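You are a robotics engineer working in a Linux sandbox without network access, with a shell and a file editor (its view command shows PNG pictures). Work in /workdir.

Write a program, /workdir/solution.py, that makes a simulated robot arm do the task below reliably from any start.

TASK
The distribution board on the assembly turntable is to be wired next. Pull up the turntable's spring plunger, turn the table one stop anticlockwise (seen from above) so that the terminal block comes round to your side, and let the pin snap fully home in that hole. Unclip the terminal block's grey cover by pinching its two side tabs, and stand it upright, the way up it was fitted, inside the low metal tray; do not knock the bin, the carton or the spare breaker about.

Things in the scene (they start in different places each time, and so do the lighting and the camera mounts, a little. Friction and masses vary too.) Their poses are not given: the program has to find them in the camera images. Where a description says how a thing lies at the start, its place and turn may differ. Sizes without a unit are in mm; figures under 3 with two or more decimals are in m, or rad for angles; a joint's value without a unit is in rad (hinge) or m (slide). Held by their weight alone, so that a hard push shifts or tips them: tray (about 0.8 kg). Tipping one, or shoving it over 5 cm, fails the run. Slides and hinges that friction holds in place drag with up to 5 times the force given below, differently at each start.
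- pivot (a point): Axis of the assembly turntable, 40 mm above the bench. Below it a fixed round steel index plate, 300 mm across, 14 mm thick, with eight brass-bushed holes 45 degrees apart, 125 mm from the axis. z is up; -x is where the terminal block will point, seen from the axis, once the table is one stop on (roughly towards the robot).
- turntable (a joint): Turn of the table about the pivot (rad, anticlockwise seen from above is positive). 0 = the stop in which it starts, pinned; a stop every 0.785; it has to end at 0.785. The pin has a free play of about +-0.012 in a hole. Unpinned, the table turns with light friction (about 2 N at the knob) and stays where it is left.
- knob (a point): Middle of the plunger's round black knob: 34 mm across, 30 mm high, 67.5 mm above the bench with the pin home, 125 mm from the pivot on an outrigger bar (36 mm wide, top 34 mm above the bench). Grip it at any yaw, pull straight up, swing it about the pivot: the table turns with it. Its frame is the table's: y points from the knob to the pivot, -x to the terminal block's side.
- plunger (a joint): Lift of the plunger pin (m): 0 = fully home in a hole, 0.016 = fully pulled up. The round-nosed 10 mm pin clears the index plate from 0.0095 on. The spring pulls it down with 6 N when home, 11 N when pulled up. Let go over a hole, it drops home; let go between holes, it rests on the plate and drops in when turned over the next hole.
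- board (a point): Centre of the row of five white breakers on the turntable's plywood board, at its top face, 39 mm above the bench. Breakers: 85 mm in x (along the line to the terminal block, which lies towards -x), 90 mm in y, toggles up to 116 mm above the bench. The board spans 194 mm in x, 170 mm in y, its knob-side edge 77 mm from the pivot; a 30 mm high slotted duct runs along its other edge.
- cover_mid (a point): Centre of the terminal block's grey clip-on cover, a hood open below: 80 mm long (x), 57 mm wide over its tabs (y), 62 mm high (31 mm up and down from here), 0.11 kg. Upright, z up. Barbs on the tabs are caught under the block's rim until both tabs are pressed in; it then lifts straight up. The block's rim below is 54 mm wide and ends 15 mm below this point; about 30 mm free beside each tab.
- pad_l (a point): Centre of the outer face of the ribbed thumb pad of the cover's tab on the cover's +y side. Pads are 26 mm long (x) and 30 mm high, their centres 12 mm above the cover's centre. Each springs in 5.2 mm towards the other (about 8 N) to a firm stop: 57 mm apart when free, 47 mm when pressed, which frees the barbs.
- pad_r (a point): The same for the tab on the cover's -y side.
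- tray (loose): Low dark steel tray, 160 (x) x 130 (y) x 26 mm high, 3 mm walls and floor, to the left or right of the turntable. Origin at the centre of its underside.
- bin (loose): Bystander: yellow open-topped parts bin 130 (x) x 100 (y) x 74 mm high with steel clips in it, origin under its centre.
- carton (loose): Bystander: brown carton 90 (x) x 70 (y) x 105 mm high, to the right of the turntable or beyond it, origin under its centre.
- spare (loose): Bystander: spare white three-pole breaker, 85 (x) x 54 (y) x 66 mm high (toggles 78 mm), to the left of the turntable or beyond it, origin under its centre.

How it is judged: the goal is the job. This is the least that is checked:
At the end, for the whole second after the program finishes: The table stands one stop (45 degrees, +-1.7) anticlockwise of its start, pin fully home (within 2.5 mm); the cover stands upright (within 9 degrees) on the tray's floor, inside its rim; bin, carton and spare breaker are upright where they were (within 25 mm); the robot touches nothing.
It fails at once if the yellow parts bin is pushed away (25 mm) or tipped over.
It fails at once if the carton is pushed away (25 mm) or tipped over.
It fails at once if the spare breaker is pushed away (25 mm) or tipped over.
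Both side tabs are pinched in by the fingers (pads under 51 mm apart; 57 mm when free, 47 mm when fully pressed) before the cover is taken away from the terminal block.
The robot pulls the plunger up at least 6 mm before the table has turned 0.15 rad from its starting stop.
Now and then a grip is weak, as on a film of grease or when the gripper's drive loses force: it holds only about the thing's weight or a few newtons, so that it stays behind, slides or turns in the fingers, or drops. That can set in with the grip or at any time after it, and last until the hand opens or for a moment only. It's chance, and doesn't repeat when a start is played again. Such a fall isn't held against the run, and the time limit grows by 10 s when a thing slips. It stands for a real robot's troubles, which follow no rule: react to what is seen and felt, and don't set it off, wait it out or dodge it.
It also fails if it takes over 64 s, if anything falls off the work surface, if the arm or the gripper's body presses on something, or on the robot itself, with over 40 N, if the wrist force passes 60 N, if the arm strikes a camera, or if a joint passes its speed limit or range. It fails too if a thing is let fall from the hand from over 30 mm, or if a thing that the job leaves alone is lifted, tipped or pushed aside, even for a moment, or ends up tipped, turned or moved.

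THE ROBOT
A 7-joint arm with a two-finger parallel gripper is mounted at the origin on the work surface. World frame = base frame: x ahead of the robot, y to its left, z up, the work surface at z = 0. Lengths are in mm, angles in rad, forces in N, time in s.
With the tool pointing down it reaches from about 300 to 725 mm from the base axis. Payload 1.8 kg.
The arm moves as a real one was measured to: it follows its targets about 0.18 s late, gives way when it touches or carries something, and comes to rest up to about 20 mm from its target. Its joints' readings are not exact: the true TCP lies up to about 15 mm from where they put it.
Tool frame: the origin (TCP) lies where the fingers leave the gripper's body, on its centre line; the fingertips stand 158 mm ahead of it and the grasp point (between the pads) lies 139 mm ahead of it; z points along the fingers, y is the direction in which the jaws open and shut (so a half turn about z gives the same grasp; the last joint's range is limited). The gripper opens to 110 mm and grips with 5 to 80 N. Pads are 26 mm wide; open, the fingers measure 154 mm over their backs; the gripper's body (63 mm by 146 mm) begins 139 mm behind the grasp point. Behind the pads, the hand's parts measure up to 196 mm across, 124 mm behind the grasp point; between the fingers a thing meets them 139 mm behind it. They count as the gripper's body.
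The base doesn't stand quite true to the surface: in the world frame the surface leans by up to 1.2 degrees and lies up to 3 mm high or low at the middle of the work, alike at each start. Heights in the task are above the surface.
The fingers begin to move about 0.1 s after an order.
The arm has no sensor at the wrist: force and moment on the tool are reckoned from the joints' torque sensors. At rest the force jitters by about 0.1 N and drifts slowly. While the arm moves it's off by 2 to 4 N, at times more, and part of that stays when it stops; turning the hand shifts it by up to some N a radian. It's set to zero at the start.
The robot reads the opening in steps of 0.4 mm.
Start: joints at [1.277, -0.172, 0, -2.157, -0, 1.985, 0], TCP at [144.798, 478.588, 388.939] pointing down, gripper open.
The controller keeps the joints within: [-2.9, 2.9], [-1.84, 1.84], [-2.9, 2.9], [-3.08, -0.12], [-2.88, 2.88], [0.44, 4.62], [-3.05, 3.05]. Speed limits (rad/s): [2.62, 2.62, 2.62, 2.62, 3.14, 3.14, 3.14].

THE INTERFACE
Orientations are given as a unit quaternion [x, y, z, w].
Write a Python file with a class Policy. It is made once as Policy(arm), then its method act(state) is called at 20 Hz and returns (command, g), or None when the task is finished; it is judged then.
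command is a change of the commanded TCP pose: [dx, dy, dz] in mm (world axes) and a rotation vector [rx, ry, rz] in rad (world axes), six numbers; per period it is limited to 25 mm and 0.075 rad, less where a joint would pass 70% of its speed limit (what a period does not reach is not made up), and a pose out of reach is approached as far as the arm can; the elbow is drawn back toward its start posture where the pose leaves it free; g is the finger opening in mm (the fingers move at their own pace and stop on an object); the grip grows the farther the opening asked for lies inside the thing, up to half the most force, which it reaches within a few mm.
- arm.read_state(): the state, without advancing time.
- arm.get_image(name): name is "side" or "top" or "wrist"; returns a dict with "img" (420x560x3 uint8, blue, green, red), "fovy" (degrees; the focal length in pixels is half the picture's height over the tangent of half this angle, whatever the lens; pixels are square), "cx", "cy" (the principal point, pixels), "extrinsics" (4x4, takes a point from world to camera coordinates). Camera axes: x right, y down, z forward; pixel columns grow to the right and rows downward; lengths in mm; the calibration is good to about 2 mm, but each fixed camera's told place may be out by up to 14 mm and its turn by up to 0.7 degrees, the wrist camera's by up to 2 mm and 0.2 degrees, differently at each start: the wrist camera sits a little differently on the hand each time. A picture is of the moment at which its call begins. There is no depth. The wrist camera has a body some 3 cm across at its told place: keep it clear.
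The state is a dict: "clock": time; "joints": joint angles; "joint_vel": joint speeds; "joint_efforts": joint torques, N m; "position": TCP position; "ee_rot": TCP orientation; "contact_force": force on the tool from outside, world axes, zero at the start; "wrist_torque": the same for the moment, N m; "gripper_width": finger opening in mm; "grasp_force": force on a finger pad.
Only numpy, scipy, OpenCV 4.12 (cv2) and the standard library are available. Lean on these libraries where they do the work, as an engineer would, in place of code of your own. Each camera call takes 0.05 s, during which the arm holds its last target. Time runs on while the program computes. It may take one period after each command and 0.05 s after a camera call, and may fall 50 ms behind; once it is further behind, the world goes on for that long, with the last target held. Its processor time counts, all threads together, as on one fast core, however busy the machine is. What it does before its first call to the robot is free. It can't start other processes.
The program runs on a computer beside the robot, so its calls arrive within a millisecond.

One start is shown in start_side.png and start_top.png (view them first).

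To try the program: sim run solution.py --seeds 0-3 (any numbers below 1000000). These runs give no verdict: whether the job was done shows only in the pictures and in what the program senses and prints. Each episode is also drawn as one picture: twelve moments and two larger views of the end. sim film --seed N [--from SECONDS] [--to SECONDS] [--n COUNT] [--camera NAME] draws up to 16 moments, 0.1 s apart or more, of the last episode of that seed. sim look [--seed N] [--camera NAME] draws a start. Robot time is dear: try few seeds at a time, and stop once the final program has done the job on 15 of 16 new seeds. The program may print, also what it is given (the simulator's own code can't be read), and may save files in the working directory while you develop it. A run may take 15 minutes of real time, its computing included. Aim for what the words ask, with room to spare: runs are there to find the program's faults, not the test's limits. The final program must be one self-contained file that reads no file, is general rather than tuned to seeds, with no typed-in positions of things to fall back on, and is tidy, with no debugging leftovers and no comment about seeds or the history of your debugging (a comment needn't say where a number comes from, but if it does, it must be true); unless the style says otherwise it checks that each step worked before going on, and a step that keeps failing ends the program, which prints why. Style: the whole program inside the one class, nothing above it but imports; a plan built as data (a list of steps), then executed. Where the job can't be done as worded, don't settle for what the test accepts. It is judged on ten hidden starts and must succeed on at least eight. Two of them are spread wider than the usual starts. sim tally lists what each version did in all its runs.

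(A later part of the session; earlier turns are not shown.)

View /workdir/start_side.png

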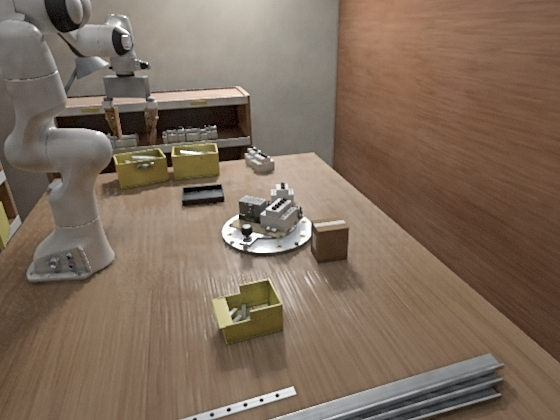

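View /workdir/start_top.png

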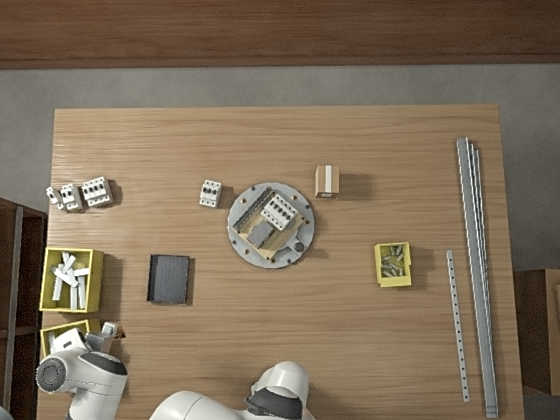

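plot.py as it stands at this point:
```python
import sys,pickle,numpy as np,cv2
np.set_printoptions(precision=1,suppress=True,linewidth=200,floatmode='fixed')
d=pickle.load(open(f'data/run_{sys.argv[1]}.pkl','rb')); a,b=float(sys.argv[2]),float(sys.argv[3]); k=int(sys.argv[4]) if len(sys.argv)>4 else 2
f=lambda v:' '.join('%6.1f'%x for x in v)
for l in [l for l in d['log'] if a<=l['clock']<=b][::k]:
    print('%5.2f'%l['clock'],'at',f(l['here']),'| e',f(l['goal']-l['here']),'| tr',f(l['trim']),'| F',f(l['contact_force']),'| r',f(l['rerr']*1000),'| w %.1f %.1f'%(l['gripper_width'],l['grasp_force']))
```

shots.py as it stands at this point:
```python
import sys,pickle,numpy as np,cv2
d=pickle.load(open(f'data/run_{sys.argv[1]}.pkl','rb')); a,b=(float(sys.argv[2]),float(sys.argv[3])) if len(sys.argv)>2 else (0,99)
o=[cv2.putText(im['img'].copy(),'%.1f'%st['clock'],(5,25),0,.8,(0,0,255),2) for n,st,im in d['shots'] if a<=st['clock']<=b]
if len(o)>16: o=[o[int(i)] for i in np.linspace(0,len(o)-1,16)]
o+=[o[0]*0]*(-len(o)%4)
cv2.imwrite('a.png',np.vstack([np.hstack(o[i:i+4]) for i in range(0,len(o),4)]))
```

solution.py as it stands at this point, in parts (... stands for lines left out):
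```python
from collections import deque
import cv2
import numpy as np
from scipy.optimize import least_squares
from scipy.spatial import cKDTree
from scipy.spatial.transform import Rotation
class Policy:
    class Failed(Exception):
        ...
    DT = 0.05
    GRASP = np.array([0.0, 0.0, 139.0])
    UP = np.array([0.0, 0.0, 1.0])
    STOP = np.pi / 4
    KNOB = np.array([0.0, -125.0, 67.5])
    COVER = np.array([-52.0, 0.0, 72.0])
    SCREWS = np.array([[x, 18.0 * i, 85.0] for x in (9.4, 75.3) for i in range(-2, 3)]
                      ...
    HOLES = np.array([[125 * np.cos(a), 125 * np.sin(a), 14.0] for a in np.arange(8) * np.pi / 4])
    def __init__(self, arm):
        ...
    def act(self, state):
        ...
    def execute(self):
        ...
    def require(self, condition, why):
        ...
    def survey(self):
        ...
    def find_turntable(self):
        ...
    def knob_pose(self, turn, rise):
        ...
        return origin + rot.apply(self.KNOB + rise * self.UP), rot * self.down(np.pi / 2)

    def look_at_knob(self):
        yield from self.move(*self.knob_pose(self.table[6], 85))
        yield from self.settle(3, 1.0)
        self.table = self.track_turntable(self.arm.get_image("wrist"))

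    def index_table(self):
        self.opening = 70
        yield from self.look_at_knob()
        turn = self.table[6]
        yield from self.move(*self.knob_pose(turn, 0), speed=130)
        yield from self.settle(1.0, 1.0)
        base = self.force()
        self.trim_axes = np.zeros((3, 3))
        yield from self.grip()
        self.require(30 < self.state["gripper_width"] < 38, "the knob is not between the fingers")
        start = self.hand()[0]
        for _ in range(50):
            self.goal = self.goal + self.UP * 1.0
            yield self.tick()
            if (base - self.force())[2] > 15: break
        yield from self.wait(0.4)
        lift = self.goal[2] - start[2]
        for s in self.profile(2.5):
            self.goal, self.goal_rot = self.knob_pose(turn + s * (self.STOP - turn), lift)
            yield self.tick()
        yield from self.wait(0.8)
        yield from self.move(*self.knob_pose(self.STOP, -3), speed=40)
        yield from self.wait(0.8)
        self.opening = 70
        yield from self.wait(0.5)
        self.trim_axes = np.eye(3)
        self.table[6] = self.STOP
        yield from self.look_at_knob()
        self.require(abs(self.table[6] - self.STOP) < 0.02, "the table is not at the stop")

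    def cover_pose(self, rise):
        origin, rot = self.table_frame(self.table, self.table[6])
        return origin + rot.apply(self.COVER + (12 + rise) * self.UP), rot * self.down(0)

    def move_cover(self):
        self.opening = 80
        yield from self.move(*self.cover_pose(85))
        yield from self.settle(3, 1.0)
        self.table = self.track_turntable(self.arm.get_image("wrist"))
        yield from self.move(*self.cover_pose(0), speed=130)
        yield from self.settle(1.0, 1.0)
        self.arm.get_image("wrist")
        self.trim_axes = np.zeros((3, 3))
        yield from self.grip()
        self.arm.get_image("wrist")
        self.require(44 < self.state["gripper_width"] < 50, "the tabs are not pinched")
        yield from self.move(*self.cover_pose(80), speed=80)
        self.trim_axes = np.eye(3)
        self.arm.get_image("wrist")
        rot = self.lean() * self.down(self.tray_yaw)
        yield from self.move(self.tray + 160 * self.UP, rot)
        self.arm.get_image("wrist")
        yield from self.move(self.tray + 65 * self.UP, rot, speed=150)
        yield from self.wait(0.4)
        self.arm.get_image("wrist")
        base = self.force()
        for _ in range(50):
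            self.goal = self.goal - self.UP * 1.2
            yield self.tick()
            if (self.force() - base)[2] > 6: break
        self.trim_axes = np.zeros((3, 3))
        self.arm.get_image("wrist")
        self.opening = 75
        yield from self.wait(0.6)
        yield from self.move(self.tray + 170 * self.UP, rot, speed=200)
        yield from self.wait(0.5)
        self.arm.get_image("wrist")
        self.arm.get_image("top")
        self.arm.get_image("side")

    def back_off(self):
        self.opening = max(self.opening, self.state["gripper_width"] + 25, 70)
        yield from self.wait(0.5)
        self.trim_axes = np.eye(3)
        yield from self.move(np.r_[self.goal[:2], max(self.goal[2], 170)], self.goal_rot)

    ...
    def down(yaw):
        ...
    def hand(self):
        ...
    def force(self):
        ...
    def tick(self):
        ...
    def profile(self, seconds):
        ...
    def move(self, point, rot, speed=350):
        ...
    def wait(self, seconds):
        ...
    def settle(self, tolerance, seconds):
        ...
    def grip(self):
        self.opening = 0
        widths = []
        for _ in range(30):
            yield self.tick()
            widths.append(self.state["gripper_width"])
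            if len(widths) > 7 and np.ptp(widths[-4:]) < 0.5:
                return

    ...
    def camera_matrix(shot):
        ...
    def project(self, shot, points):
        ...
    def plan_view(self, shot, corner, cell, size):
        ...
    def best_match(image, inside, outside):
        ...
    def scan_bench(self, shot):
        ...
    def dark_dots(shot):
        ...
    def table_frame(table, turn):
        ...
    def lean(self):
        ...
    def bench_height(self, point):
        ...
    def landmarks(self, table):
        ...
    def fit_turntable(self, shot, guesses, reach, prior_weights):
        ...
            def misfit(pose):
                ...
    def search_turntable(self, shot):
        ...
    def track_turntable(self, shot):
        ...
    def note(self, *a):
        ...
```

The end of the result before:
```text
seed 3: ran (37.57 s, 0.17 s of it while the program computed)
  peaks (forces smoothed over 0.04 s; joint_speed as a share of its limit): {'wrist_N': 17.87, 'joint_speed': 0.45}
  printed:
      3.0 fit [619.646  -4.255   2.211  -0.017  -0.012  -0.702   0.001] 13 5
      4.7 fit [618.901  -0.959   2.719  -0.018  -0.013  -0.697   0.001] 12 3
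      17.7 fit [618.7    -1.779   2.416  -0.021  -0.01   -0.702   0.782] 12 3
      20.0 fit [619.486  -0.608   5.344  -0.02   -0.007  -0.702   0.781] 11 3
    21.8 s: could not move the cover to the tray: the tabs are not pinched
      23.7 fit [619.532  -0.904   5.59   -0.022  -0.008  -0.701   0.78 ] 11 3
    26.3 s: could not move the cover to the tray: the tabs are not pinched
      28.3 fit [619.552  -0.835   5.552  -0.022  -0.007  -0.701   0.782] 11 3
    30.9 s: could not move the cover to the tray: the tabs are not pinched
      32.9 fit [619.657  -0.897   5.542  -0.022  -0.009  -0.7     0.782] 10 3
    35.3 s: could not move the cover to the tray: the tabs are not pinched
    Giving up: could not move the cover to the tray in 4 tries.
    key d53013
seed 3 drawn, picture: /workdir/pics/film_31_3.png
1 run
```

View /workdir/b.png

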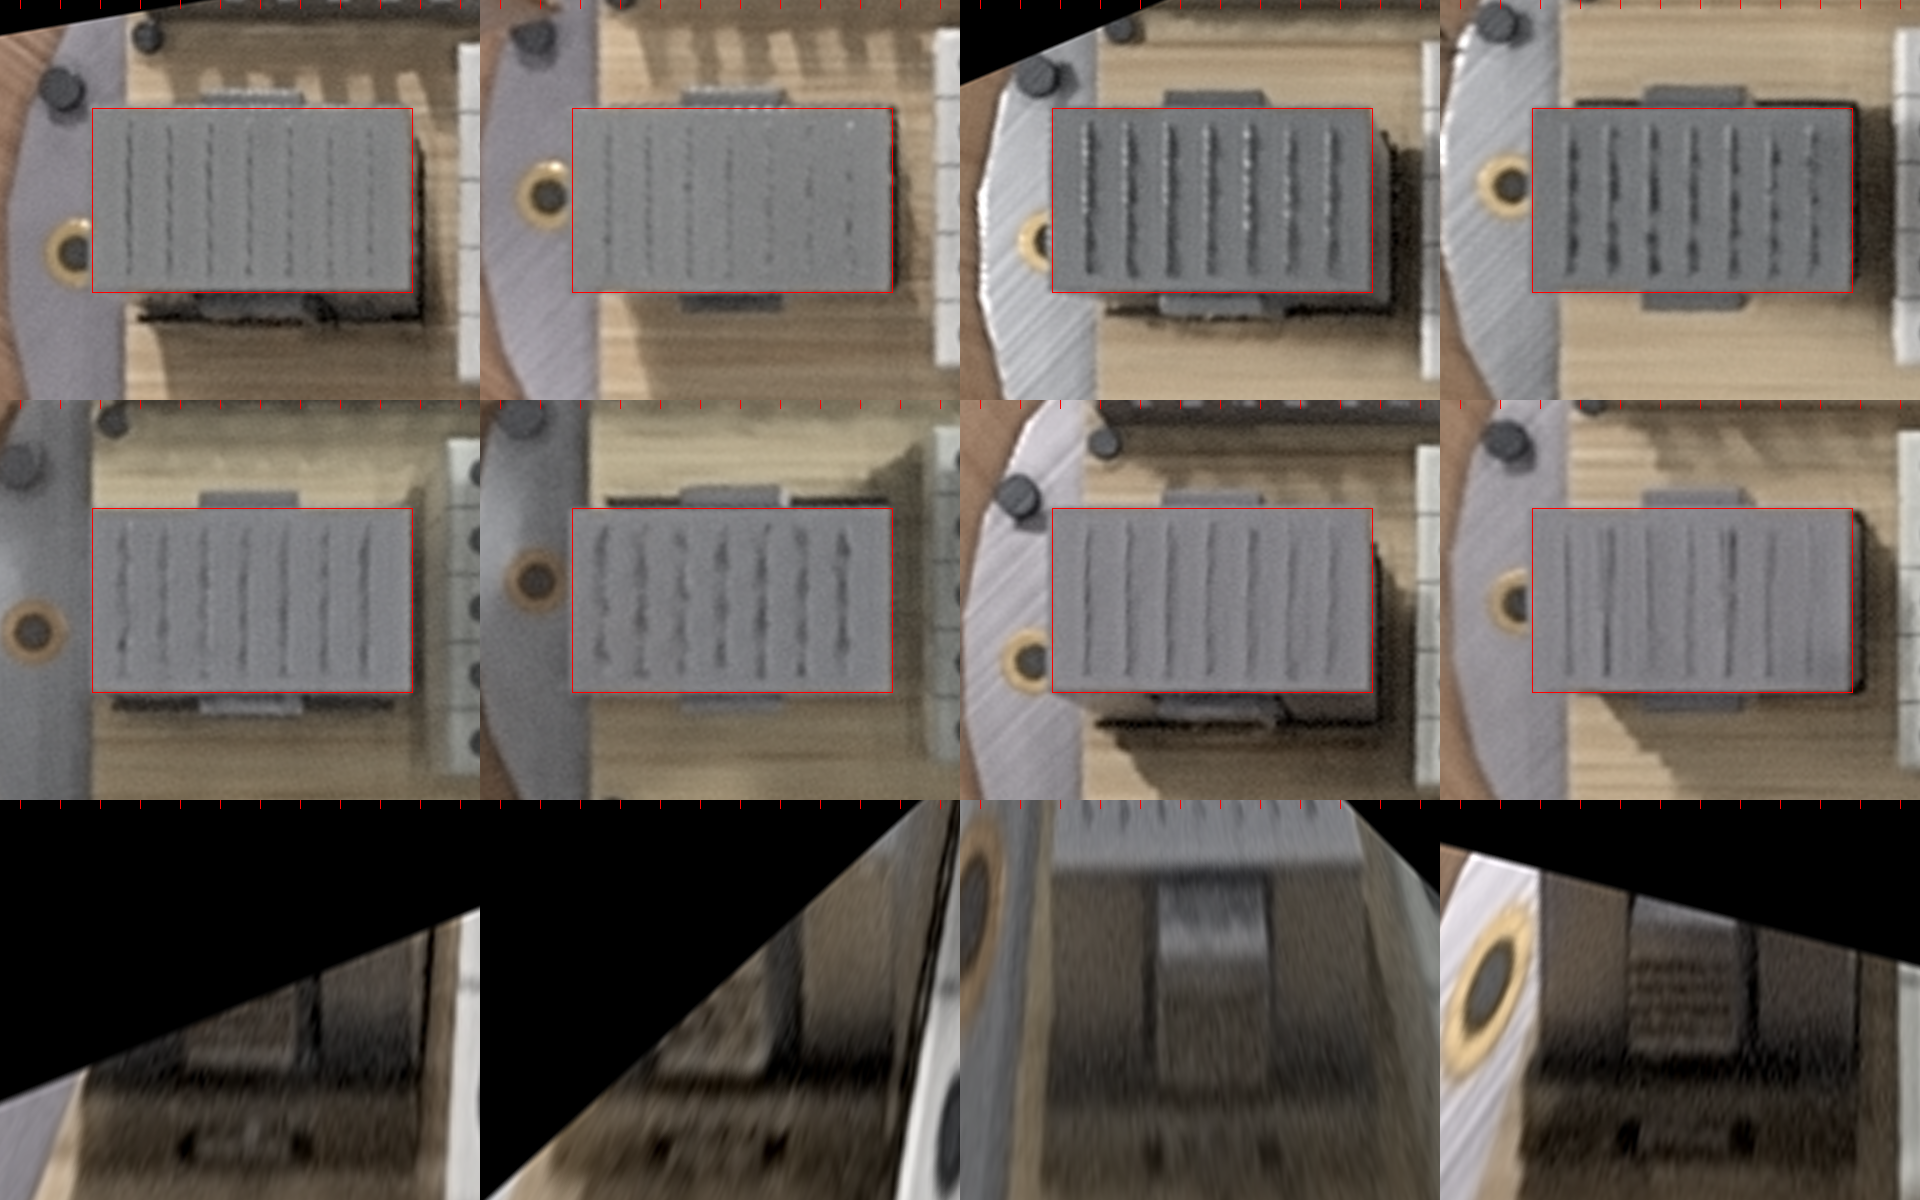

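```bash
cd /workdir; python3 plot.py d53013 4.7 23 3; python3 shots.py d53013 2 26
```

View /workdir/a.png

```text
 4.72 at  538.4  -97.0  156.2 | e   -1.3   -0.1   -1.4 | tr   -2.4    4.0    3.7 | F   -1.6   -0.9   -1.0 | r   -3.8    2.3    1.5 | w 69.9 0.0
 4.92 at  536.7  -96.0  155.4 | e    0.5   -1.0   -7.4 | tr   -2.3    3.6    3.7 | F   -1.4   -0.5   -0.7 | r   -6.0    2.3    1.3 | w 69.9 0.0
 5.07 at  536.5  -95.4  153.4 | e    0.8   -1.3  -19.2 | tr   -2.1    3.0    3.6 | F    0.5   -1.1   -0.7 | r   -6.3    4.7    1.3 | w 69.9 0.0
 5.22 at  535.2  -94.8  146.9 | e    2.2   -1.7  -30.6 | tr   -1.6    2.2    3.6 | F    0.2   -0.4   -2.1 | r   -6.0    9.2    1.0 | w 69.9 0.0
 5.37 at  533.5  -94.8  133.9 | e    4.1   -1.3  -36.2 | tr   -0.3    1.4    3.5 | F   -0.1   -1.5   -0.8 | r   -3.5   10.8   -0.2 | w 69.9 0.0
 5.52 at  533.2  -95.0  115.4 | e    4.6   -0.9  -33.2 | tr    1.3    0.8    3.5 | F    1.0   -1.3   -2.5 | r   -1.5    7.7   -0.8 | w 69.9 0.0
 5.67 at  534.2  -95.3   96.2 | e    3.7   -0.4  -23.4 | tr    2.8    0.4    3.4 | F    0.1   -1.0   -1.5 | r    0.3    1.7   -1.1 | w 69.9 0.0
 5.82 at  535.3  -95.7   80.7 | e    2.5    0.0   -9.8 | tr    3.9    0.2    3.4 | F    1.8   -1.6   -1.2 | r    1.7   -3.4   -1.2 | w 69.9 0.0
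 5.97 at  535.5  -96.0   72.4 | e    2.4    0.3   -1.5 | tr    4.8    0.3    3.3 | F    0.4   -1.4   -2.9 | r    2.1   -6.7   -1.0 | w 69.9 0.0
 6.12 at  536.1  -96.0   71.3 | e    1.8    0.3   -0.4 | tr    5.6    0.4    3.2 | F    0.1    0.3   -1.9 | r    1.1   -5.4   -0.6 | w 69.9 0.0
 6.27 at  537.1  -96.0   71.4 | e    0.8    0.3   -0.5 | tr    6.1    0.6    3.0 | F    0.2   -0.2   -1.1 | r   -0.1   -2.2   -0.1 | w 69.9 0.0
 6.42 at  537.7  -95.7   71.4 | e    0.1    0.0   -0.6 | tr    6.1    0.6    3.0 | F    0.3   -0.3   -0.8 | r   -1.4   -0.2   -0.1 | w 69.9 0.0
 6.57 at  537.4  -94.6   71.2 | e    0.5   -1.0   -0.3 | tr    6.1    0.6    3.0 | F   -2.0   -3.8    4.5 | r   -4.1   -1.0   -0.2 | w 30.2 40.0
 6.72 at  537.4  -94.9   71.3 | e    0.5   -0.8    0.6 | tr    6.1    0.6    3.0 | F   -2.8    0.9    3.2 | r   -5.3   -0.6   -1.1 | w 30.2 40.0
 6.87 at  537.4  -94.8   71.3 | e    0.5   -0.8    3.6 | tr    6.1    0.6    3.0 | F   -3.4   -0.4    2.9 | r   -6.5   -0.4   -0.6 | w 30.2 40.0
 7.02 at  537.4  -94.8   71.3 | e    0.4   -0.9    6.6 | tr    6.1    0.6    3.0 | F   -3.3   -0.9    1.4 | r   -7.6   -0.1   -0.1 | w 30.2 40.0
 7.17 at  537.4  -94.8   71.4 | e    0.4   -0.9    9.5 | tr    6.1    0.6    3.0 | F   -2.9   -1.3   -0.3 | r   -8.0    0.1   -0.5 | w 30.2 40.0
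 7.32 at  537.5  -94.8   71.4 | e    0.4   -0.9   12.5 | tr    6.1    0.6    3.0 | F   -2.6   -1.4   -2.3 | r   -6.7   -0.2   -3.7 | w 30.2 40.0
 7.47 at  537.5  -94.8   71.5 | e    0.4   -0.8   15.4 | tr    6.1    0.6    3.0 | F   -2.3   -1.6   -4.2 | r   -5.3   -0.4   -6.8 | w 30.2 40.0
 7.62 at  537.5  -94.8   71.5 | e    0.4   -0.8   18.3 | tr    6.1    0.6    3.0 | F   -1.6   -1.9   -5.7 | r   -4.4   -0.5   -9.1 | w 30.2 40.0
 7.77 at  537.5  -94.8   71.6 | e    0.3   -0.8   21.3 | tr    6.1    0.6    3.0 | F   -1.2   -1.7   -7.4 | r   -3.6   -0.5   -9.6 | w 30.2 40.0
 7.92 at  537.7  -94.8   71.9 | e    0.2   -0.8   24.0 | tr    6.1    0.6    3.0 | F   -2.0   -2.0   -7.9 | r   -1.9   -0.3   -8.1 | w 30.2 40.0
 8.07 at  537.6  -94.8   72.9 | e    0.2   -0.9   25.9 | tr    6.1    0.6    3.0 | F   -1.9   -2.1   -8.2 | r   -0.5   -0.2   -6.5 | w 30.2 40.0
 8.22 at  537.6  -94.8   75.0 | e    0.3   -0.9   26.9 | tr    6.1    0.6    3.0 | F   -1.5   -2.8  -10.4 | r    0.0    0.5   -5.2 | w 30.2 40.0
 8.37 at  537.5  -94.8   77.3 | e    0.3   -0.9   27.5 | tr    6.1    0.6    3.0 | F   -1.0   -3.1  -10.5 | r    0.1    1.2   -4.2 | w 30.2 40.0
 8.52 at  537.5  -94.8   79.5 | e    0.4   -0.9   28.4 | tr    6.1    0.6    3.0 | F   -1.2   -2.7  -12.4 | r    0.0    0.7   -3.3 | w 30.2 40.0
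 8.67 at  537.5  -94.8   81.4 | e    0.4   -0.8   29.5 | tr    6.1    0.6    3.0 | F   -0.7   -2.0  -13.1 | r   -0.1   -0.4   -2.7 | w 30.2 40.0
 8.82 at  537.5  -94.9   83.2 | e    0.4   -0.8   30.6 | tr    6.1    0.6    3.0 | F   -0.9   -1.7  -13.4 | r   -0.1   -1.4   -2.2 | w 30.2 40.0
 8.97 at  537.4  -94.9   85.2 | e    0.4   -0.8   31.7 | tr    6.1    0.6    3.0 | F   -0.5   -1.3  -13.9 | r   -0.2   -2.1   -1.7 | w 30.2 40.0
 9.12 at  537.4  -94.9   87.1 | e    0.4   -0.8   32.7 | tr    6.1    0.6    3.0 | F   -0.5   -1.5  -14.2 | r   -0.3   -2.3   -1.4 | w 30.2 40.0
 9.27 at  537.4  -94.9   87.9 | e    0.5   -0.8   33.0 | tr    6.1    0.6    3.0 | F    0.8   -2.4  -18.8 | r   -0.4   -2.5   -1.1 | w 30.2 40.0
 9.42 at  537.4  -94.9   87.9 | e    0.5   -0.8   33.0 | tr    6.1    0.6    3.0 | F    0.6   -2.3  -18.6 | r   -0.3   -2.6   -0.9 | w 30.2 40.0
 9.57 at  537.4  -94.9   87.9 | e    0.5   -0.8   33.0 | tr    6.1    0.6    3.0 | F    0.5   -2.2  -18.1 | r   -0.4   -2.6   -0.7 | w 30.2 40.0
 9.72 at  537.4  -94.9   87.9 | e    0.5   -0.5   32.6 | tr    6.1    0.6    3.0 | F    0.4   -2.3  -17.8 | r   -0.6   -2.4    6.3 | w 30.2 40.0
 9.87 at  537.4  -94.9   87.9 | e    2.5   -2.1   32.7 | tr    6.1    0.6    3.0 | F    0.2   -2.2  -17.7 | r   -0.2   -2.2   25.9 | w 30.2 40.0
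10.02 at  537.4  -94.9   87.9 | e    5.8   -4.6   32.7 | tr    6.1    0.6    3.0 | F    0.0   -1.6  -17.8 | r    0.2   -1.6   57.7 | w 30.2 40.0
10.17 at  537.5  -95.0   88.0 | e   10.3   -7.7   32.8 | tr    6.1    0.6    3.0 | F   -0.1   -0.9  -18.6 | r    0.4   -0.8   93.9 | w 30.2 40.0
10.32 at  537.7  -95.1   88.1 | e   16.0  -11.3   32.8 | tr    6.1    0.6    3.0 | F   -1.4   -0.5  -20.0 | r   -0.6   -0.6  126.3 | w 30.2 40.0
10.47 at  540.1  -97.2   88.2 | e   20.6  -13.1   32.9 | tr    6.1    0.6    3.0 | F   -3.2   -0.0  -19.7 | r   -0.9   -0.3  148.5 | w 30.2 40.0
10.62 at  545.8 -101.4   88.3 | e   22.7  -12.4   32.9 | tr    6.1    0.6    3.0 | F   -0.5    0.1  -19.5 | r   -0.6    1.3  161.4 | w 30.2 40.0
10.77 at  552.7 -106.0   88.5 | e   24.3  -11.1   32.9 | tr    6.1    0.6    3.0 | F   -0.8   -0.9  -19.4 | r   -0.3    1.4  168.5 | w 30.2 40.0
10.92 at  560.5 -110.4   88.6 | e   25.3   -9.4   32.9 | tr    6.1    0.6    3.0 | F   -1.8   -0.4  -18.2 | r   -0.2    1.3  171.8 | w 30.2 40.0
11.07 at  568.7 -114.2   88.8 | e   25.9   -7.5   32.9 | tr    6.1    0.6    3.0 | F   -1.2   -1.1  -19.2 | r   -0.4    1.1  170.9 | w 30.2 40.0
11.22 at  577.3 -117.5   89.0 | e   25.7   -5.5   32.9 | tr    6.1    0.6    3.0 | F   -1.7   -2.8  -18.2 | r   -0.9    1.2  166.3 | w 30.2 40.0
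11.37 at  585.8 -120.0   89.1 | e   24.8   -3.6   32.9 | tr    6.1    0.6    3.0 | F   -2.2   -1.5  -18.0 | r   -1.7    1.3  157.8 | w 30.2 40.0
11.52 at  593.8 -121.9   89.2 | e   23.3   -1.9   32.8 | tr    6.1    0.6    3.0 | F   -2.4   -2.2  -19.5 | r   -2.7    1.2  145.7 | w 30.2 40.0
11.67 at  601.0 -123.0   89.4 | e   21.3   -0.7   32.8 | tr    6.1    0.6    3.0 | F   -2.5   -2.9  -18.7 | r   -3.6    1.2  130.3 | w 30.2 40.0
11.82 at  607.1 -123.7   89.5 | e   18.8    0.2   32.7 | tr    6.1    0.6    3.0 | F   -3.0   -3.4  -18.6 | r   -3.8    1.1  111.9 | w 30.2 40.0
11.97 at  611.9 -124.0   89.5 | e   16.0    0.7   32.7 | tr    6.1    0.6    3.0 | F   -1.2   -2.6  -17.8 | r   -2.1    0.8   90.9 | w 30.2 40.0
12.12 at  615.2 -124.2   89.6 | e   13.1    0.8   32.6 | tr    6.1    0.6    3.0 | F   -2.0   -2.9  -18.1 | r   -0.4    0.4   68.9 | w 30.2 40.0
12.27 at  616.9 -124.2   89.6 | e   11.5    0.9   32.6 | tr    6.1    0.6    3.0 | F   -1.7   -2.9  -17.9 | r    0.0    0.4   56.1 | w 30.2 40.0
12.42 at  617.4 -124.2   89.6 | e   10.9    0.9   32.6 | tr    6.1    0.6    3.0 | F   -1.8   -3.4  -18.0 | r    0.1    0.7   48.9 | w 30.2 40.0
12.57 at  618.0 -124.1   89.7 | e   10.3    0.8   32.5 | tr    6.1    0.6    3.0 | F   -0.8   -1.9  -19.3 | r    0.3    1.0   38.0 | w 30.2 40.0
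12.72 at  619.0 -124.1   89.7 | e    9.4    0.7   32.5 | tr    6.1    0.6    3.0 | F   -1.2   -3.1  -19.8 | r    0.4    1.6   24.3 | w 30.2 40.0
12.87 at  619.8 -124.1   89.8 | e    8.5    0.7   32.5 | tr    6.1    0.6    3.0 | F   -1.8   -2.0  -18.6 | r    0.6    2.2   12.1 | w 30.2 40.0
13.02 at  620.3 -124.0   89.8 | e    8.0    0.7   31.8 | tr    6.1    0.6    3.0 | F   -1.4   -2.1  -19.6 | r    0.7    2.5    3.9 | w 30.2 40.0
13.17 at  620.8 -124.0   89.8 | e    7.6    0.7   29.8 | tr    6.1    0.6    3.0 | F   -1.6   -1.7  -18.9 | r    0.8    2.8   -0.1 | w 30.2 40.0
13.32 at  621.1 -124.0   89.7 | e    7.3    0.6   26.8 | tr    6.1    0.6    3.0 | F   -1.6   -1.8  -17.9 | r    0.8    3.0   -2.2 | w 30.2 40.0
13.47 at  621.2 -124.0   89.7 | e    7.2    0.5   22.7 | tr    6.1    0.6    3.0 | F   -1.6   -1.5  -16.4 | r    0.9    3.1   -3.0 | w 30.2 40.0
13.62 at  621.3 -124.0   89.6 | e    7.2    0.5   17.8 | tr    6.1    0.6    3.0 | F   -1.5   -1.1  -14.7 | r    0.8    3.0   -3.3 | w 30.2 40.0
13.77 at  621.2 -124.0   88.6 | e    7.3    0.3   13.2 | tr    6.1    0.6    3.0 | F   -1.5   -1.5  -13.4 | r    0.6    1.7   -3.3 | w 30.2 40.0
13.92 at  621.2 -124.0   85.9 | e    7.4    0.2   10.0 | tr    6.1    0.6    3.0 | F    0.1   -1.5  -12.2 | r   -0.0   -1.5   -3.3 | w 30.2 40.0
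14.07 at  621.4 -124.0   82.5 | e    7.3    0.1    7.5 | tr    6.1    0.6    3.0 | F   -4.1   -0.5    0.7 | r   -0.5   -3.9   -3.3 | w 30.2 40.0
14.22 at  621.7 -124.1   82.6 | e    7.1    0.1    1.9 | tr    6.1    0.6    3.0 | F   -2.3   -0.1   -6.0 | r   -0.5   -3.4   -3.4 | w 30.2 40.0
14.37 at  621.7 -124.1   82.5 | e    7.1   -0.0   -3.0 | tr    6.1    0.6    3.0 | F   -3.4   -0.1   -3.4 | r   -0.5   -3.4   -3.4 | w 30.2 40.0
14.52 at  622.8 -124.1   82.1 | e    6.1   -0.1   -6.8 | tr    6.1    0.6    3.0 | F   -3.7    1.0   -1.9 | r   -0.0   -0.5   -5.1 | w 30.2 40.0
14.67 at  625.4 -123.9   80.0 | e    3.6   -0.4   -7.8 | tr    6.1    0.6    3.0 | F   -1.2    0.7   -6.8 | r    0.8    5.7  -13.5 | w 30.2 40.0
14.82 at  627.3 -123.9   72.9 | e    1.7   -0.4   -2.6 | tr    6.1    0.6    3.0 | F   -7.0    0.2    3.0 | r    1.0    7.7  -20.7 | w 30.2 40.0
14.97 at  627.3 -123.7   73.0 | e    1.7   -0.6   -3.4 | tr    6.1    0.6    3.0 | F   -3.9   -1.7    0.9 | r    0.9    7.6  -21.2 | w 30.2 40.0
15.12 at  627.3 -123.7   73.0 | e    1.7   -0.6   -3.4 | tr    6.1    0.6    3.0 | F   -4.0   -2.4    0.6 | r    0.9    7.6  -21.2 | w 30.2 40.0
15.27 at  627.3 -123.7   73.0 | e    1.7   -0.6   -3.4 | tr    6.1    0.6    3.0 | F   -4.0   -2.2    1.0 | r    0.9    7.6  -21.2 | w 30.2 40.0
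15.42 at  627.3 -123.7   73.0 | e    1.7   -0.6   -3.4 | tr    6.1    0.6    3.0 | F   -3.9   -2.2    1.0 | r    0.9    7.6  -21.2 | w 30.2 40.0
15.57 at  627.3 -123.7   73.0 | e    1.7   -0.6   -3.4 | tr    6.1    0.6    3.0 | F   -3.9   -2.2    0.9 | r    0.9    7.6  -20.6 | w 30.2 40.0
15.72 at  627.3 -123.7   73.0 | e    1.7   -0.6   -3.4 | tr    6.1    0.6    3.0 | F   -3.1   -1.9    1.2 | r    0.8    7.7  -17.0 | w 30.2 40.0
15.87 at  627.3 -123.7   73.0 | e    1.7   -0.6   -3.4 | tr    6.1    0.6    3.0 | F   -2.9   -2.0    1.4 | r    0.8    7.7  -13.6 | w 30.2 40.0
16.02 at  627.8 -123.8   72.7 | e    1.2   -0.5   -3.1 | tr    6.1    0.6    3.0 | F   -1.0   -1.9   -1.6 | r    0.6    8.1   -3.1 | w 55.9 0.0
16.17 at  629.7 -123.9   71.6 | e   -0.7   -0.4   -2.0 | tr    6.1    0.6    3.0 | F   -1.4   -1.6   -1.6 | r    0.5    8.6    5.3 | w 69.6 0.0
16.32 at  631.1 -124.2   70.6 | e   -2.1   -0.0    2.3 | tr    5.8    0.6    2.9 | F   -1.4   -1.4   -0.9 | r    0.5    8.8    7.0 | w 69.9 0.0
16.47 at  631.8 -124.3   70.7 | e   -3.4    0.8   42.9 | tr    4.7    0.6    2.9 | F   -1.8   -1.7   -1.8 | r    0.4    7.7    7.0 | w 69.9 0.0
16.62 at  632.5 -124.3   81.6 | e   -4.6    1.6   72.7 | tr    4.4    0.6    2.9 | F   -1.3   -0.4   -4.4 | r   -1.4   -5.1    7.0 | w 69.9 0.0
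16.77 at  636.1 -124.6  118.6 | e   -8.2    1.9   39.0 | tr    4.4    0.6    2.9 | F   -2.3   -1.3   -2.5 | r   -1.4  -11.1    7.2 | w 69.9 0.0
16.92 at  638.3 -124.7  155.1 | e  -10.5    2.0    2.5 | tr    1.7    1.1    2.8 | F   -1.5    1.0    1.2 | r    1.9    3.1    7.1 | w 69.9 0.0
17.07 at  637.3 -124.4  164.7 | e   -9.4    1.7   -7.1 | tr   -2.1    1.8    2.0 | F   -0.1    0.2   -0.7 | r    2.8    7.4    7.1 | w 69.9 0.0
17.22 at  633.6 -123.7  160.7 | e   -5.8    1.0   -3.2 | tr   -4.9    2.3    0.2 | F    0.8    1.0   -0.4 | r    1.3   -0.9    7.1 | w 69.9 0.0
17.37 at  629.1 -122.8  156.0 | e   -1.3    0.2    1.6 | tr   -6.0    2.5    0.2 | F   -1.2    0.6   -0.5 | r   -0.5  -10.9    7.1 | w 69.9 0.0
17.52 at  626.7 -122.4  153.5 | e    1.1   -0.3    4.1 | tr   -5.8    2.4    1.6 | F   -0.7    0.2   -1.9 | r   -1.5  -16.2    7.1 | w 69.9 0.0
17.67 at  626.3 -122.3  153.2 | e    1.5   -0.4    4.4 | tr   -5.2    2.3    3.3 | F   -0.4    0.1   -1.6 | r   -1.6  -17.0    7.1 | w 69.9 0.0
17.87 at  626.6 -122.4  154.7 | e    0.4    1.4    3.1 | tr   -4.7    2.2    4.7 | F   -0.1    1.0   -2.0 | r   -1.2  -15.1  -15.9 | w 69.9 0.0
18.02 at  626.0 -122.3  156.4 | e   -1.8    6.5    1.9 | tr   -4.2    2.2    5.4 | F   -0.2    0.2   -1.5 | r   -0.6  -14.6  -82.7 | w 79.4 0.0
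18.17 at  624.6 -120.3  157.9 | e   -4.7   12.8    1.4 | tr   -3.6    2.6    5.5 | F    1.2   -2.2   -1.5 | r    0.3  -12.7 -154.5 | w 80.1 0.0
18.32 at  622.8 -113.2  158.9 | e   -8.5   16.5    1.5 | tr   -3.3    2.7    5.5 | F    1.3   -2.1   -1.1 | r    1.7   -8.6 -212.9 | w 80.1 0.0
18.47 at  619.3 -101.8  159.9 | e  -11.7   17.9    2.0 | tr   -3.3    2.7    5.5 | F   -0.1   -1.5   -3.2 | r    3.1   -5.7 -259.0 | w 80.1 0.0
18.62 at  613.9  -88.4  161.2 | e  -13.6   18.7    2.3 | tr   -3.3    2.7    5.5 | F    1.9    0.1   -2.5 | r    4.2   -4.8 -290.5 | w 80.1 0.0
18.77 at  607.4  -74.1  163.0 | e  -14.7   18.9    2.1 | tr   -3.3    2.7    5.5 | F    0.2   -0.7   -2.5 | r    4.4   -3.7 -305.4 | w 80.1 0.0
18.92 at  600.2  -59.0  164.9 | e  -14.8   17.8    1.7 | tr   -3.3    2.7    5.5 | F    0.4   -1.8   -1.2 | r    3.9   -2.1 -303.1 | w 80.1 0.0
19.07 at  592.7  -43.8  166.9 | e  -13.9   15.5    1.2 | tr   -3.3    2.7    5.5 | F    0.9   -2.3   -1.8 | r    2.7   -0.3 -284.1 | w 80.1 0.0
19.22 at  585.3  -29.9  168.7 | e  -12.2   12.4    0.6 | tr   -3.3    2.7    5.5 | F   -0.9   -1.9   -0.3 | r    1.4    1.4 -249.2 | w 80.1 0.0
19.37 at  578.5  -18.1  170.3 | e   -9.7    8.9   -0.1 | tr   -3.3    2.7    5.5 | F   -1.0   -2.9   -2.3 | r    0.1    2.9 -200.7 | w 80.1 0.0
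19.52 at  572.9   -9.1  171.6 | e   -6.7    4.9   -0.8 | tr   -3.3    2.7    5.5 | F   -0.0   -2.6   -2.8 | r   -1.2    4.3 -141.4 | w 80.1 0.0
19.67 at  568.7   -2.8  172.5 | e   -3.5    0.5   -1.5 | tr   -4.4    2.2    4.8 | F    1.3   -2.3   -0.9 | r   -2.6    5.7  -75.0 | w 80.1 0.0
19.82 at  565.8    0.1  172.8 | e   -0.6   -2.5   -1.8 | tr   -5.1    1.7    4.1 | F    0.9   -1.5   -1.7 | r   -3.4    5.5  -28.1 | w 80.1 0.0
19.97 at  564.2    0.2  172.2 | e    1.0   -2.6   -1.3 | tr   -5.1    1.0    3.6 | F    1.2   -0.5   -0.5 | r   -3.0    4.1  -14.6 | w 80.1 0.0
20.17 at  563.5   -0.1  171.5 | e    1.8   -2.3   -5.0 | tr   -4.5    0.1    3.3 | F    0.6   -1.4   -0.7 | r   -1.8    2.8  -10.4 | w 80.1 0.0
20.32 at  563.1   -0.4  170.8 | e    2.5   -2.1  -16.7 | tr   -3.7   -0.7    3.3 | F   -0.5   -1.5   -0.6 | r   -0.9    3.1   -7.8 | w 80.1 0.0
20.47 at  562.5   -0.5  166.0 | e    3.5   -2.1  -29.6 | tr   -2.7   -1.5    3.3 | F   -0.3   -1.6   -2.2 | r    0.0    7.2   -4.8 | w 80.1 0.0
20.62 at  561.9   -0.5  153.7 | e    4.5   -2.2  -36.4 | tr   -1.4   -2.2    3.3 | F    1.1   -3.3   -0.5 | r    0.6    9.8   -2.6 | w 80.1 0.0
20.77 at  562.3   -0.6  134.8 | e    4.5   -2.3  -33.8 | tr    0.1   -3.0    3.3 | F   -0.7   -3.1   -2.2 | r    0.8    7.5   -1.4 | w 80.1 0.0
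20.92 at  563.6   -1.4  114.7 | e    3.4   -1.6  -23.6 | tr    1.4   -3.7    3.3 | F    1.3   -2.2   -2.3 | r    0.9    2.0   -0.5 | w 80.1 0.0
21.07 at  565.2   -2.4   98.7 | e    1.9   -0.6   -9.6 | tr    2.2   -4.0    3.2 | F    0.3   -3.0   -2.1 | r    1.0   -3.1    0.9 | w 80.1 0.0
21.22 at  565.7   -3.1   90.3 | e    1.4    0.1   -1.2 | tr    2.7   -4.0    3.2 | F   -0.7   -2.8   -1.1 | r    1.0   -6.1    1.9 | w 80.1 0.0
21.37 at  566.4   -3.3   89.4 | e    0.7    0.3   -0.3 | tr    3.0   -4.0    3.1 | F   -0.0   -3.5   -0.7 | r    1.0   -4.8    2.2 | w 80.1 0.0
21.57 at  567.3   -3.3   89.7 | e   -0.2    0.3   -0.6 | tr    3.0   -4.0    3.1 | F    0.1   -3.8   -0.7 | r    0.9   -1.8    2.2 | w 71.1 0.0
21.72 at  567.9   -1.0   90.1 | e   -0.9   -2.0   -1.1 | tr    3.0   -4.0    3.1 | F    0.4   -2.2   -1.7 | r   -1.1    0.2    0.6 | w 43.1 39.9
21.92 at  567.9   -1.9   90.1 | e   -0.8   -1.1   -1.0 | tr    3.0   -4.0    3.1 | F    0.6   -1.3   -1.9 | r   -0.9    0.2    2.0 | w 44.2 20.2
22.07 at  568.0   -2.1   90.1 | e   -0.9   -0.9   -1.1 | tr    3.0   -4.0    3.1 | F    0.6   -2.3   -0.6 | r   -0.6    0.2    1.9 | w 64.3 0.0
22.22 at  568.1   -2.7   90.1 | e   -1.0   -0.3   -1.1 | tr    3.0   -4.0    3.1 | F    0.4   -2.7   -0.6 | r    0.3    0.5    1.8 | w 69.9 0.0
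22.37 at  568.1   -2.8   90.2 | e   -1.0   -0.1    2.0 | tr    2.9   -4.0    3.0 | F    0.6   -2.4   -0.5 | r    0.6    0.5    1.7 | w 69.9 0.0
22.52 at  568.1   -2.8   90.2 | e   -1.0   -0.1   39.3 | tr    2.5   -4.0    3.0 | F    0.3   -2.4   -0.8 | r    0.6    0.6    1.7 | w 69.9 0.0
22.67 at  572.0   -2.9   98.9 | e   -4.9   -0.1   68.0 | tr    1.9   -4.1    3.0 | F   -0.1   -2.7   -3.7 | r    0.7    9.6    1.9 | w 69.9 0.0
22.82 at  575.5   -3.4  133.0 | e   -8.9    2.1   41.0 | tr    1.9   -4.1    3.0 | F    0.5   -1.6   -2.1 | r    1.6   11.1    3.6 | w 69.9 0.0
22.97 at  577.6   -3.7  168.1 | e  -11.0    2.4    6.0 | tr   -0.8   -3.9    3.0 | F    2.1   -2.6    1.1 | r    1.9   27.0    4.9 | w 78.6 0.0
```

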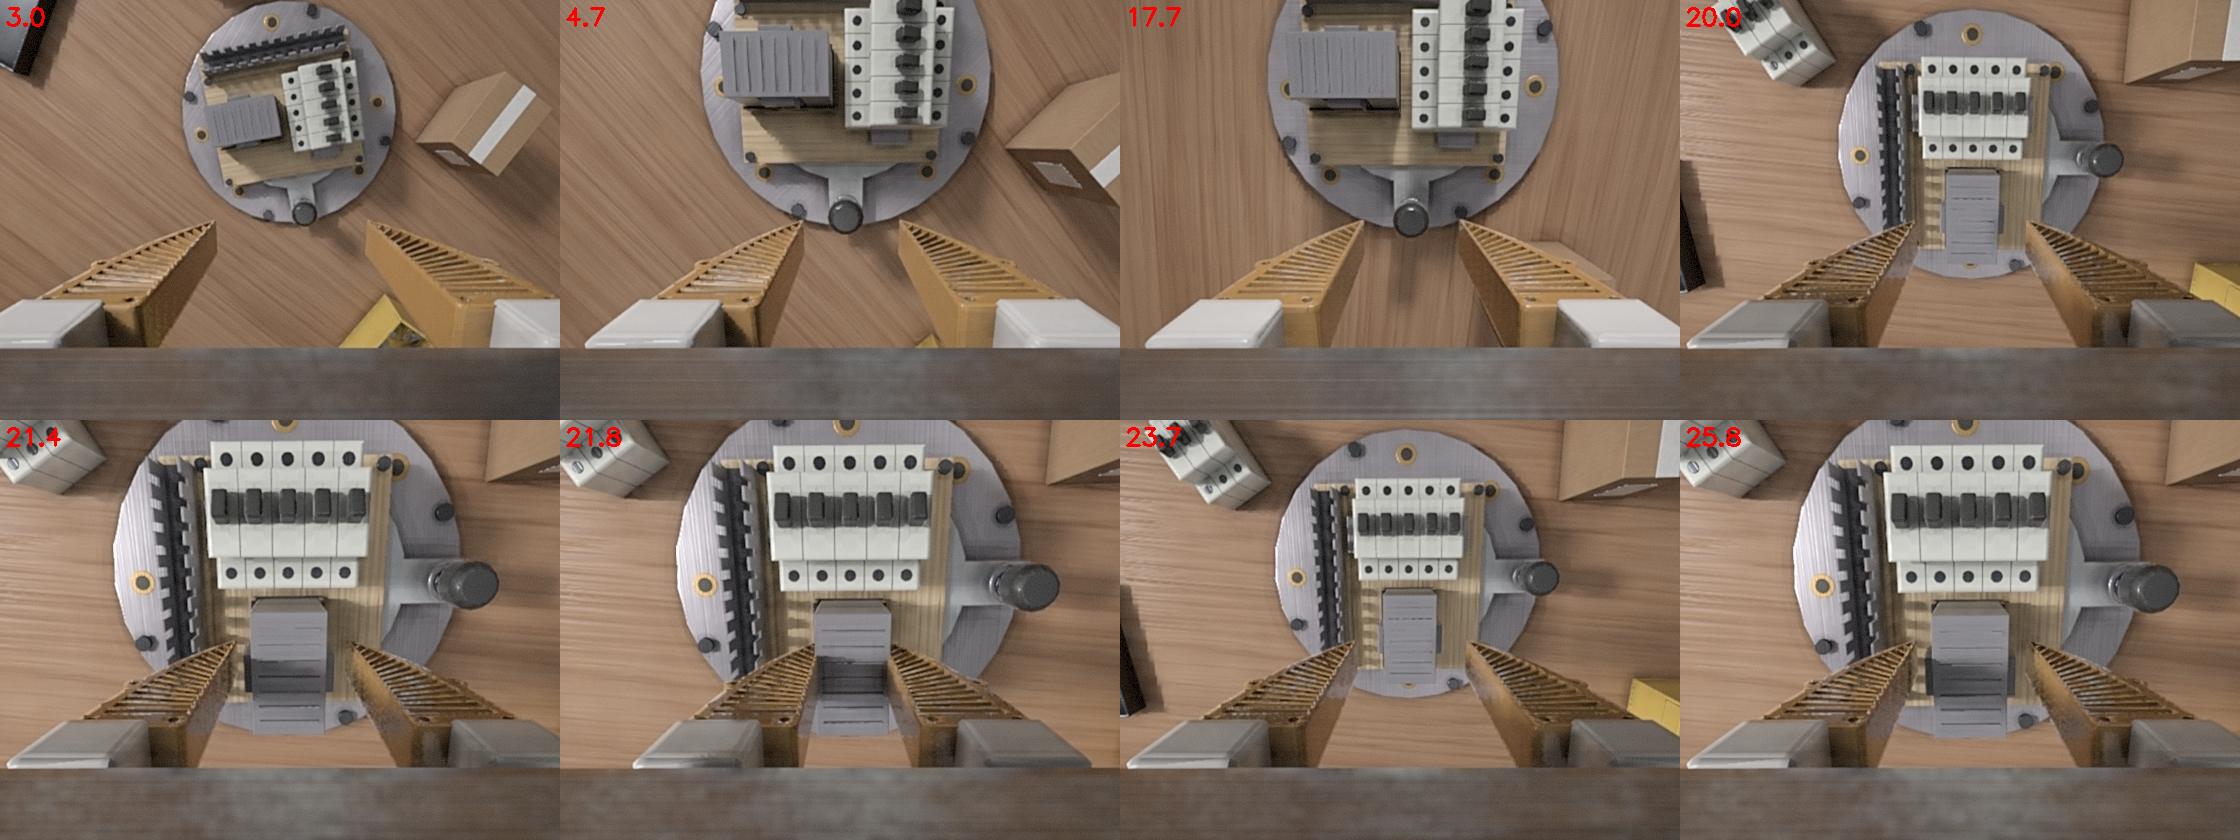

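```bash
cd /workdir; python3 - <<'E'
s=open('solution.py').read()
a=s.index("    def index_table(self):"); b=s.index("    def cover_pose")
s=s[:a]+'''    def knob_state(self):
        """Where the hand is as (turn of the table, rise above the seated knob)."""
        origin, rot = self.table_frame(self.table, 0)
        x, y, z = rot.inv().apply(self.hand()[0] - origin)
        return np.arctan2(x, -y), z - self.KNOB[2]

    def steer_knob(self, turn, rise):
        self.goal, self.goal_rot = self.knob_pose(turn, rise)
        tangent = self.goal_rot.apply([0, 1, 0])
        self.trim_axes = np.outer(tangent, tangent)
        load = self.force() - self.rest_force
        self.require(np.linalg.norm(load[:2]) < 28, "the table is blocked")
        return self.tick()

    def index_table(self):
        self.opening = 70
        yield from self.look_at_knob()
        turn = self.table[6]
        yield from self.move(*self.knob_pose(turn, -2), speed=130)
        yield from self.settle(1.5, 1.0)
        self.rest_force = self.force()
        yield from self.grip()
        self.require(26 < self.state["gripper_width"] < 37, "the knob is not between the fingers")
        low = self.knob_state()[1]
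        for rise in np.r_[0:18:3, 18:60:1.3]:
            yield self.steer_knob(turn, rise)
            lifted, pull = self.knob_state()[1] - low, (self.rest_force - self.force())[2]
            self.require(lifted < 24, "the knob slipped out of the fingers")
            if pull > 22 or (pull > 13 and lifted > 14):
                break
        self.note("lift", lifted, pull, rise)
        for s in np.r_[self.profile(0.6 + 2 * abs(self.STOP - turn)), np.ones(30)]:
            yield self.steer_knob(turn + s * (self.STOP - turn), rise)
            self.require((self.rest_force - self.force())[2] > 5, "the knob slipped in the fingers")
            if s == 1 and abs(self.knob_state()[0] - self.STOP) < 0.008:
                break
        high = self.knob_state()[1]
        self.note("swung", self.knob_state(), self.force() - self.rest_force)
        for s in self.profile(0.8):
            yield self.steer_knob(self.STOP, rise + s * (-6 - rise))
        for i in range(50):
            if high - self.knob_state()[1] > 14:
                break
            yield self.steer_knob(self.STOP + 0.04 * np.sin(max(0, i - 8) * 0.22), -8)
        self.note("seated", i, high - self.knob_state()[1], self.knob_state(), self.force() - self.rest_force)
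        self.opening = 70
        yield from self.wait(0.3)
        self.trim_axes = np.eye(3)
        yield from self.move(*self.knob_pose(self.STOP, 85), speed=250)
        self.table[6] = self.STOP
        yield from self.look_at_cover()
        self.require(abs(self.table[6] - self.STOP) < 0.02, "the table is not at the stop")

    def look_at_cover(self):
        self.opening = 80
        yield from self.move(*self.cover_pose(75))
        yield from self.settle(3, 1.0)
        self.table = self.track_turntable(self.arm.get_image("wrist"))

'''+s[b:]
s=s.replace('''        self.opening = 80
        yield from self.move(*self.cover_pose(85))
        yield from self.settle(3, 1.0)
        self.table = self.track_turntable(self.arm.get_image("wrist"))
''','')
s=s.replace('44 < self.state["gripper_width"] < 50','40 < self.state["gripper_width"] < 47.5')
s=s.replace('''        self.opening = 0
        widths''','''        self.opening, self.trim_axes = 0, np.zeros((3, 3))
        widths''')
s=s.replace('''        yield from self.move(self.tray + 160 * self.UP, rot)
''','''        yield from self.move(self.cover_pose(80)[0] - self.cover_pose(0)[1].apply([110, 0, 0]), rot)
        self.arm.get_image("wrist")
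        self.arm.get_image("side")
        yield from self.move(self.tray + 160 * self.UP, rot)
''')
s=s.replace("        self.opening = max(self.opening, self.state[\"gripper_width\"] + 25, 70)\n","        self.opening = max(self.opening, min(self.state[\"gripper_width\"] + 35, 110), 70)\n        self.goal, self.goal_rot = self.hand()\n")
open('solution.py','w').write(s)
E
cat solution.py dbg_tail.py > dbg.py; sim run dbg.py --seeds 0-3
```

```text
seed 0: ran (29.06 s, 0.16 s of it while the program computed)
  peaks (forces smoothed over 0.04 s; joint_speed as a share of its limit): {'wrist_N': 20.47, 'joint_speed': 0.48}
  printed:
      3.0 fit [638.409 -17.371   3.431  -0.015  -0.019  -1.181   0.001] 13 5
      4.8 fit [638.083 -12.922   4.271  -0.014  -0.021  -1.177   0.002] 12 3
      8.1 lift 16.719427589572945 14.212805415303999 47.90000000000002
      11.8 swung (np.float64(0.774281099787263), np.float64(14.188410045976923)) [ -6.154   4.385 -16.308]
      12.6 seated 0 16.867838555367285 (np.float64(0.7918600643447765), np.float64(-2.6794285093903625)) [-9.472  4.587  9.151]
      16.0 fit [638.323 -12.397   5.427  -0.016  -0.016  -1.178   0.798] 12 3
    Done in 27.6 s.
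    key c62055
seed 1: ran (30.97 s, 0.12 s of it while the program computed)
  peaks (forces smoothed over 0.04 s; joint_speed as a share of its limit): {'wrist_N': 26.61, 'joint_speed': 0.47}
  printed:
      2.4 fit [496.924  91.66    1.978  -0.012  -0.015  -0.391  -0.001] 12 5
      4.2 fit [494.37   92.571   0.302  -0.015  -0.015  -0.386  -0.001] 12 3
      7.6 lift 16.515219551716186 14.619880322631834 44.000000000000014
      11.3 swung (np.float64(0.7013078341000643), np.float64(14.382217665500875)) [ -2.635  -4.905 -12.41 ]
      14.5 seated 48 16.860701339733325 (np.float64(0.7980739652839852), np.float64(-2.47848367423245)) [-3.687 -4.74   5.395]
      18.2 fit [495.188  94.371   2.475  -0.018  -0.014  -0.385   0.798] 10 3
    Done in 29.5 s.
    key c6cebc
seed 2: ran (29.66 s, 0.16 s of it while the program computed)
  peaks (forces smoothed over 0.04 s; joint_speed as a share of its limit): {'wrist_N': 20.07, 'joint_speed': 0.47}
  printed:
      3.1 fit [664.339  -7.319   3.7    -0.02   -0.021  -1.12    0.001] 13 5
      4.9 fit [663.609  -2.61    3.835  -0.017  -0.021  -1.116   0.001] 12 3
      8.2 lift 16.773934942216115 14.02460390409819 49.20000000000002
      11.9 swung (np.float64(0.7629081090622691), np.float64(14.165949382729409)) [ -3.973   1.37  -14.866]
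      12.7 seated 0 17.0094459756871 (np.float64(0.790686723602078), np.float64(-2.843496592957692)) [-8.058  2.792  0.883]
      16.2 fit [663.447  -1.798   4.641  -0.021  -0.018  -1.117   0.794] 12 3
    Done in 28.2 s.
    key f2cc80
seed 3: ran (28.45 s, 0.2 s of it while the program computed)
  peaks (forces smoothed over 0.04 s; joint_speed as a share of its limit): {'wrist_N': 19.12, 'joint_speed': 0.46}
  printed:
      3.0 fit [619.642  -4.259   2.152  -0.017  -0.012  -0.702   0.001] 13 5
      4.8 fit [618.906  -0.962   2.695  -0.018  -0.013  -0.697   0.001] 12 3
      8.2 lift 16.655042365998924 14.688291341520262 49.20000000000002
      11.9 swung (np.float64(0.7667082676756038), np.float64(15.343285406844629)) [ -7.174  -3.415 -17.318]
      12.7 seated 0 16.958695810018753 (np.float64(0.7882347810739265), np.float64(-1.615410403174124)) [-8.596 -1.109 -0.556]
      15.7 fit [619.589  -0.524   5.216  -0.021  -0.01   -0.7     0.791] 11 3
    Done in 27.0 s.
    key d53013
seed 0 drawn, picture: /workdir/pics/film_35_0.png
seed 1 drawn, picture: /workdir/pics/film_35_1.png
seed 2 drawn, picture: /workdir/pics/film_35_2.png
seed 3 drawn, picture: /workdir/pics/film_35_3.png
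4 run
```

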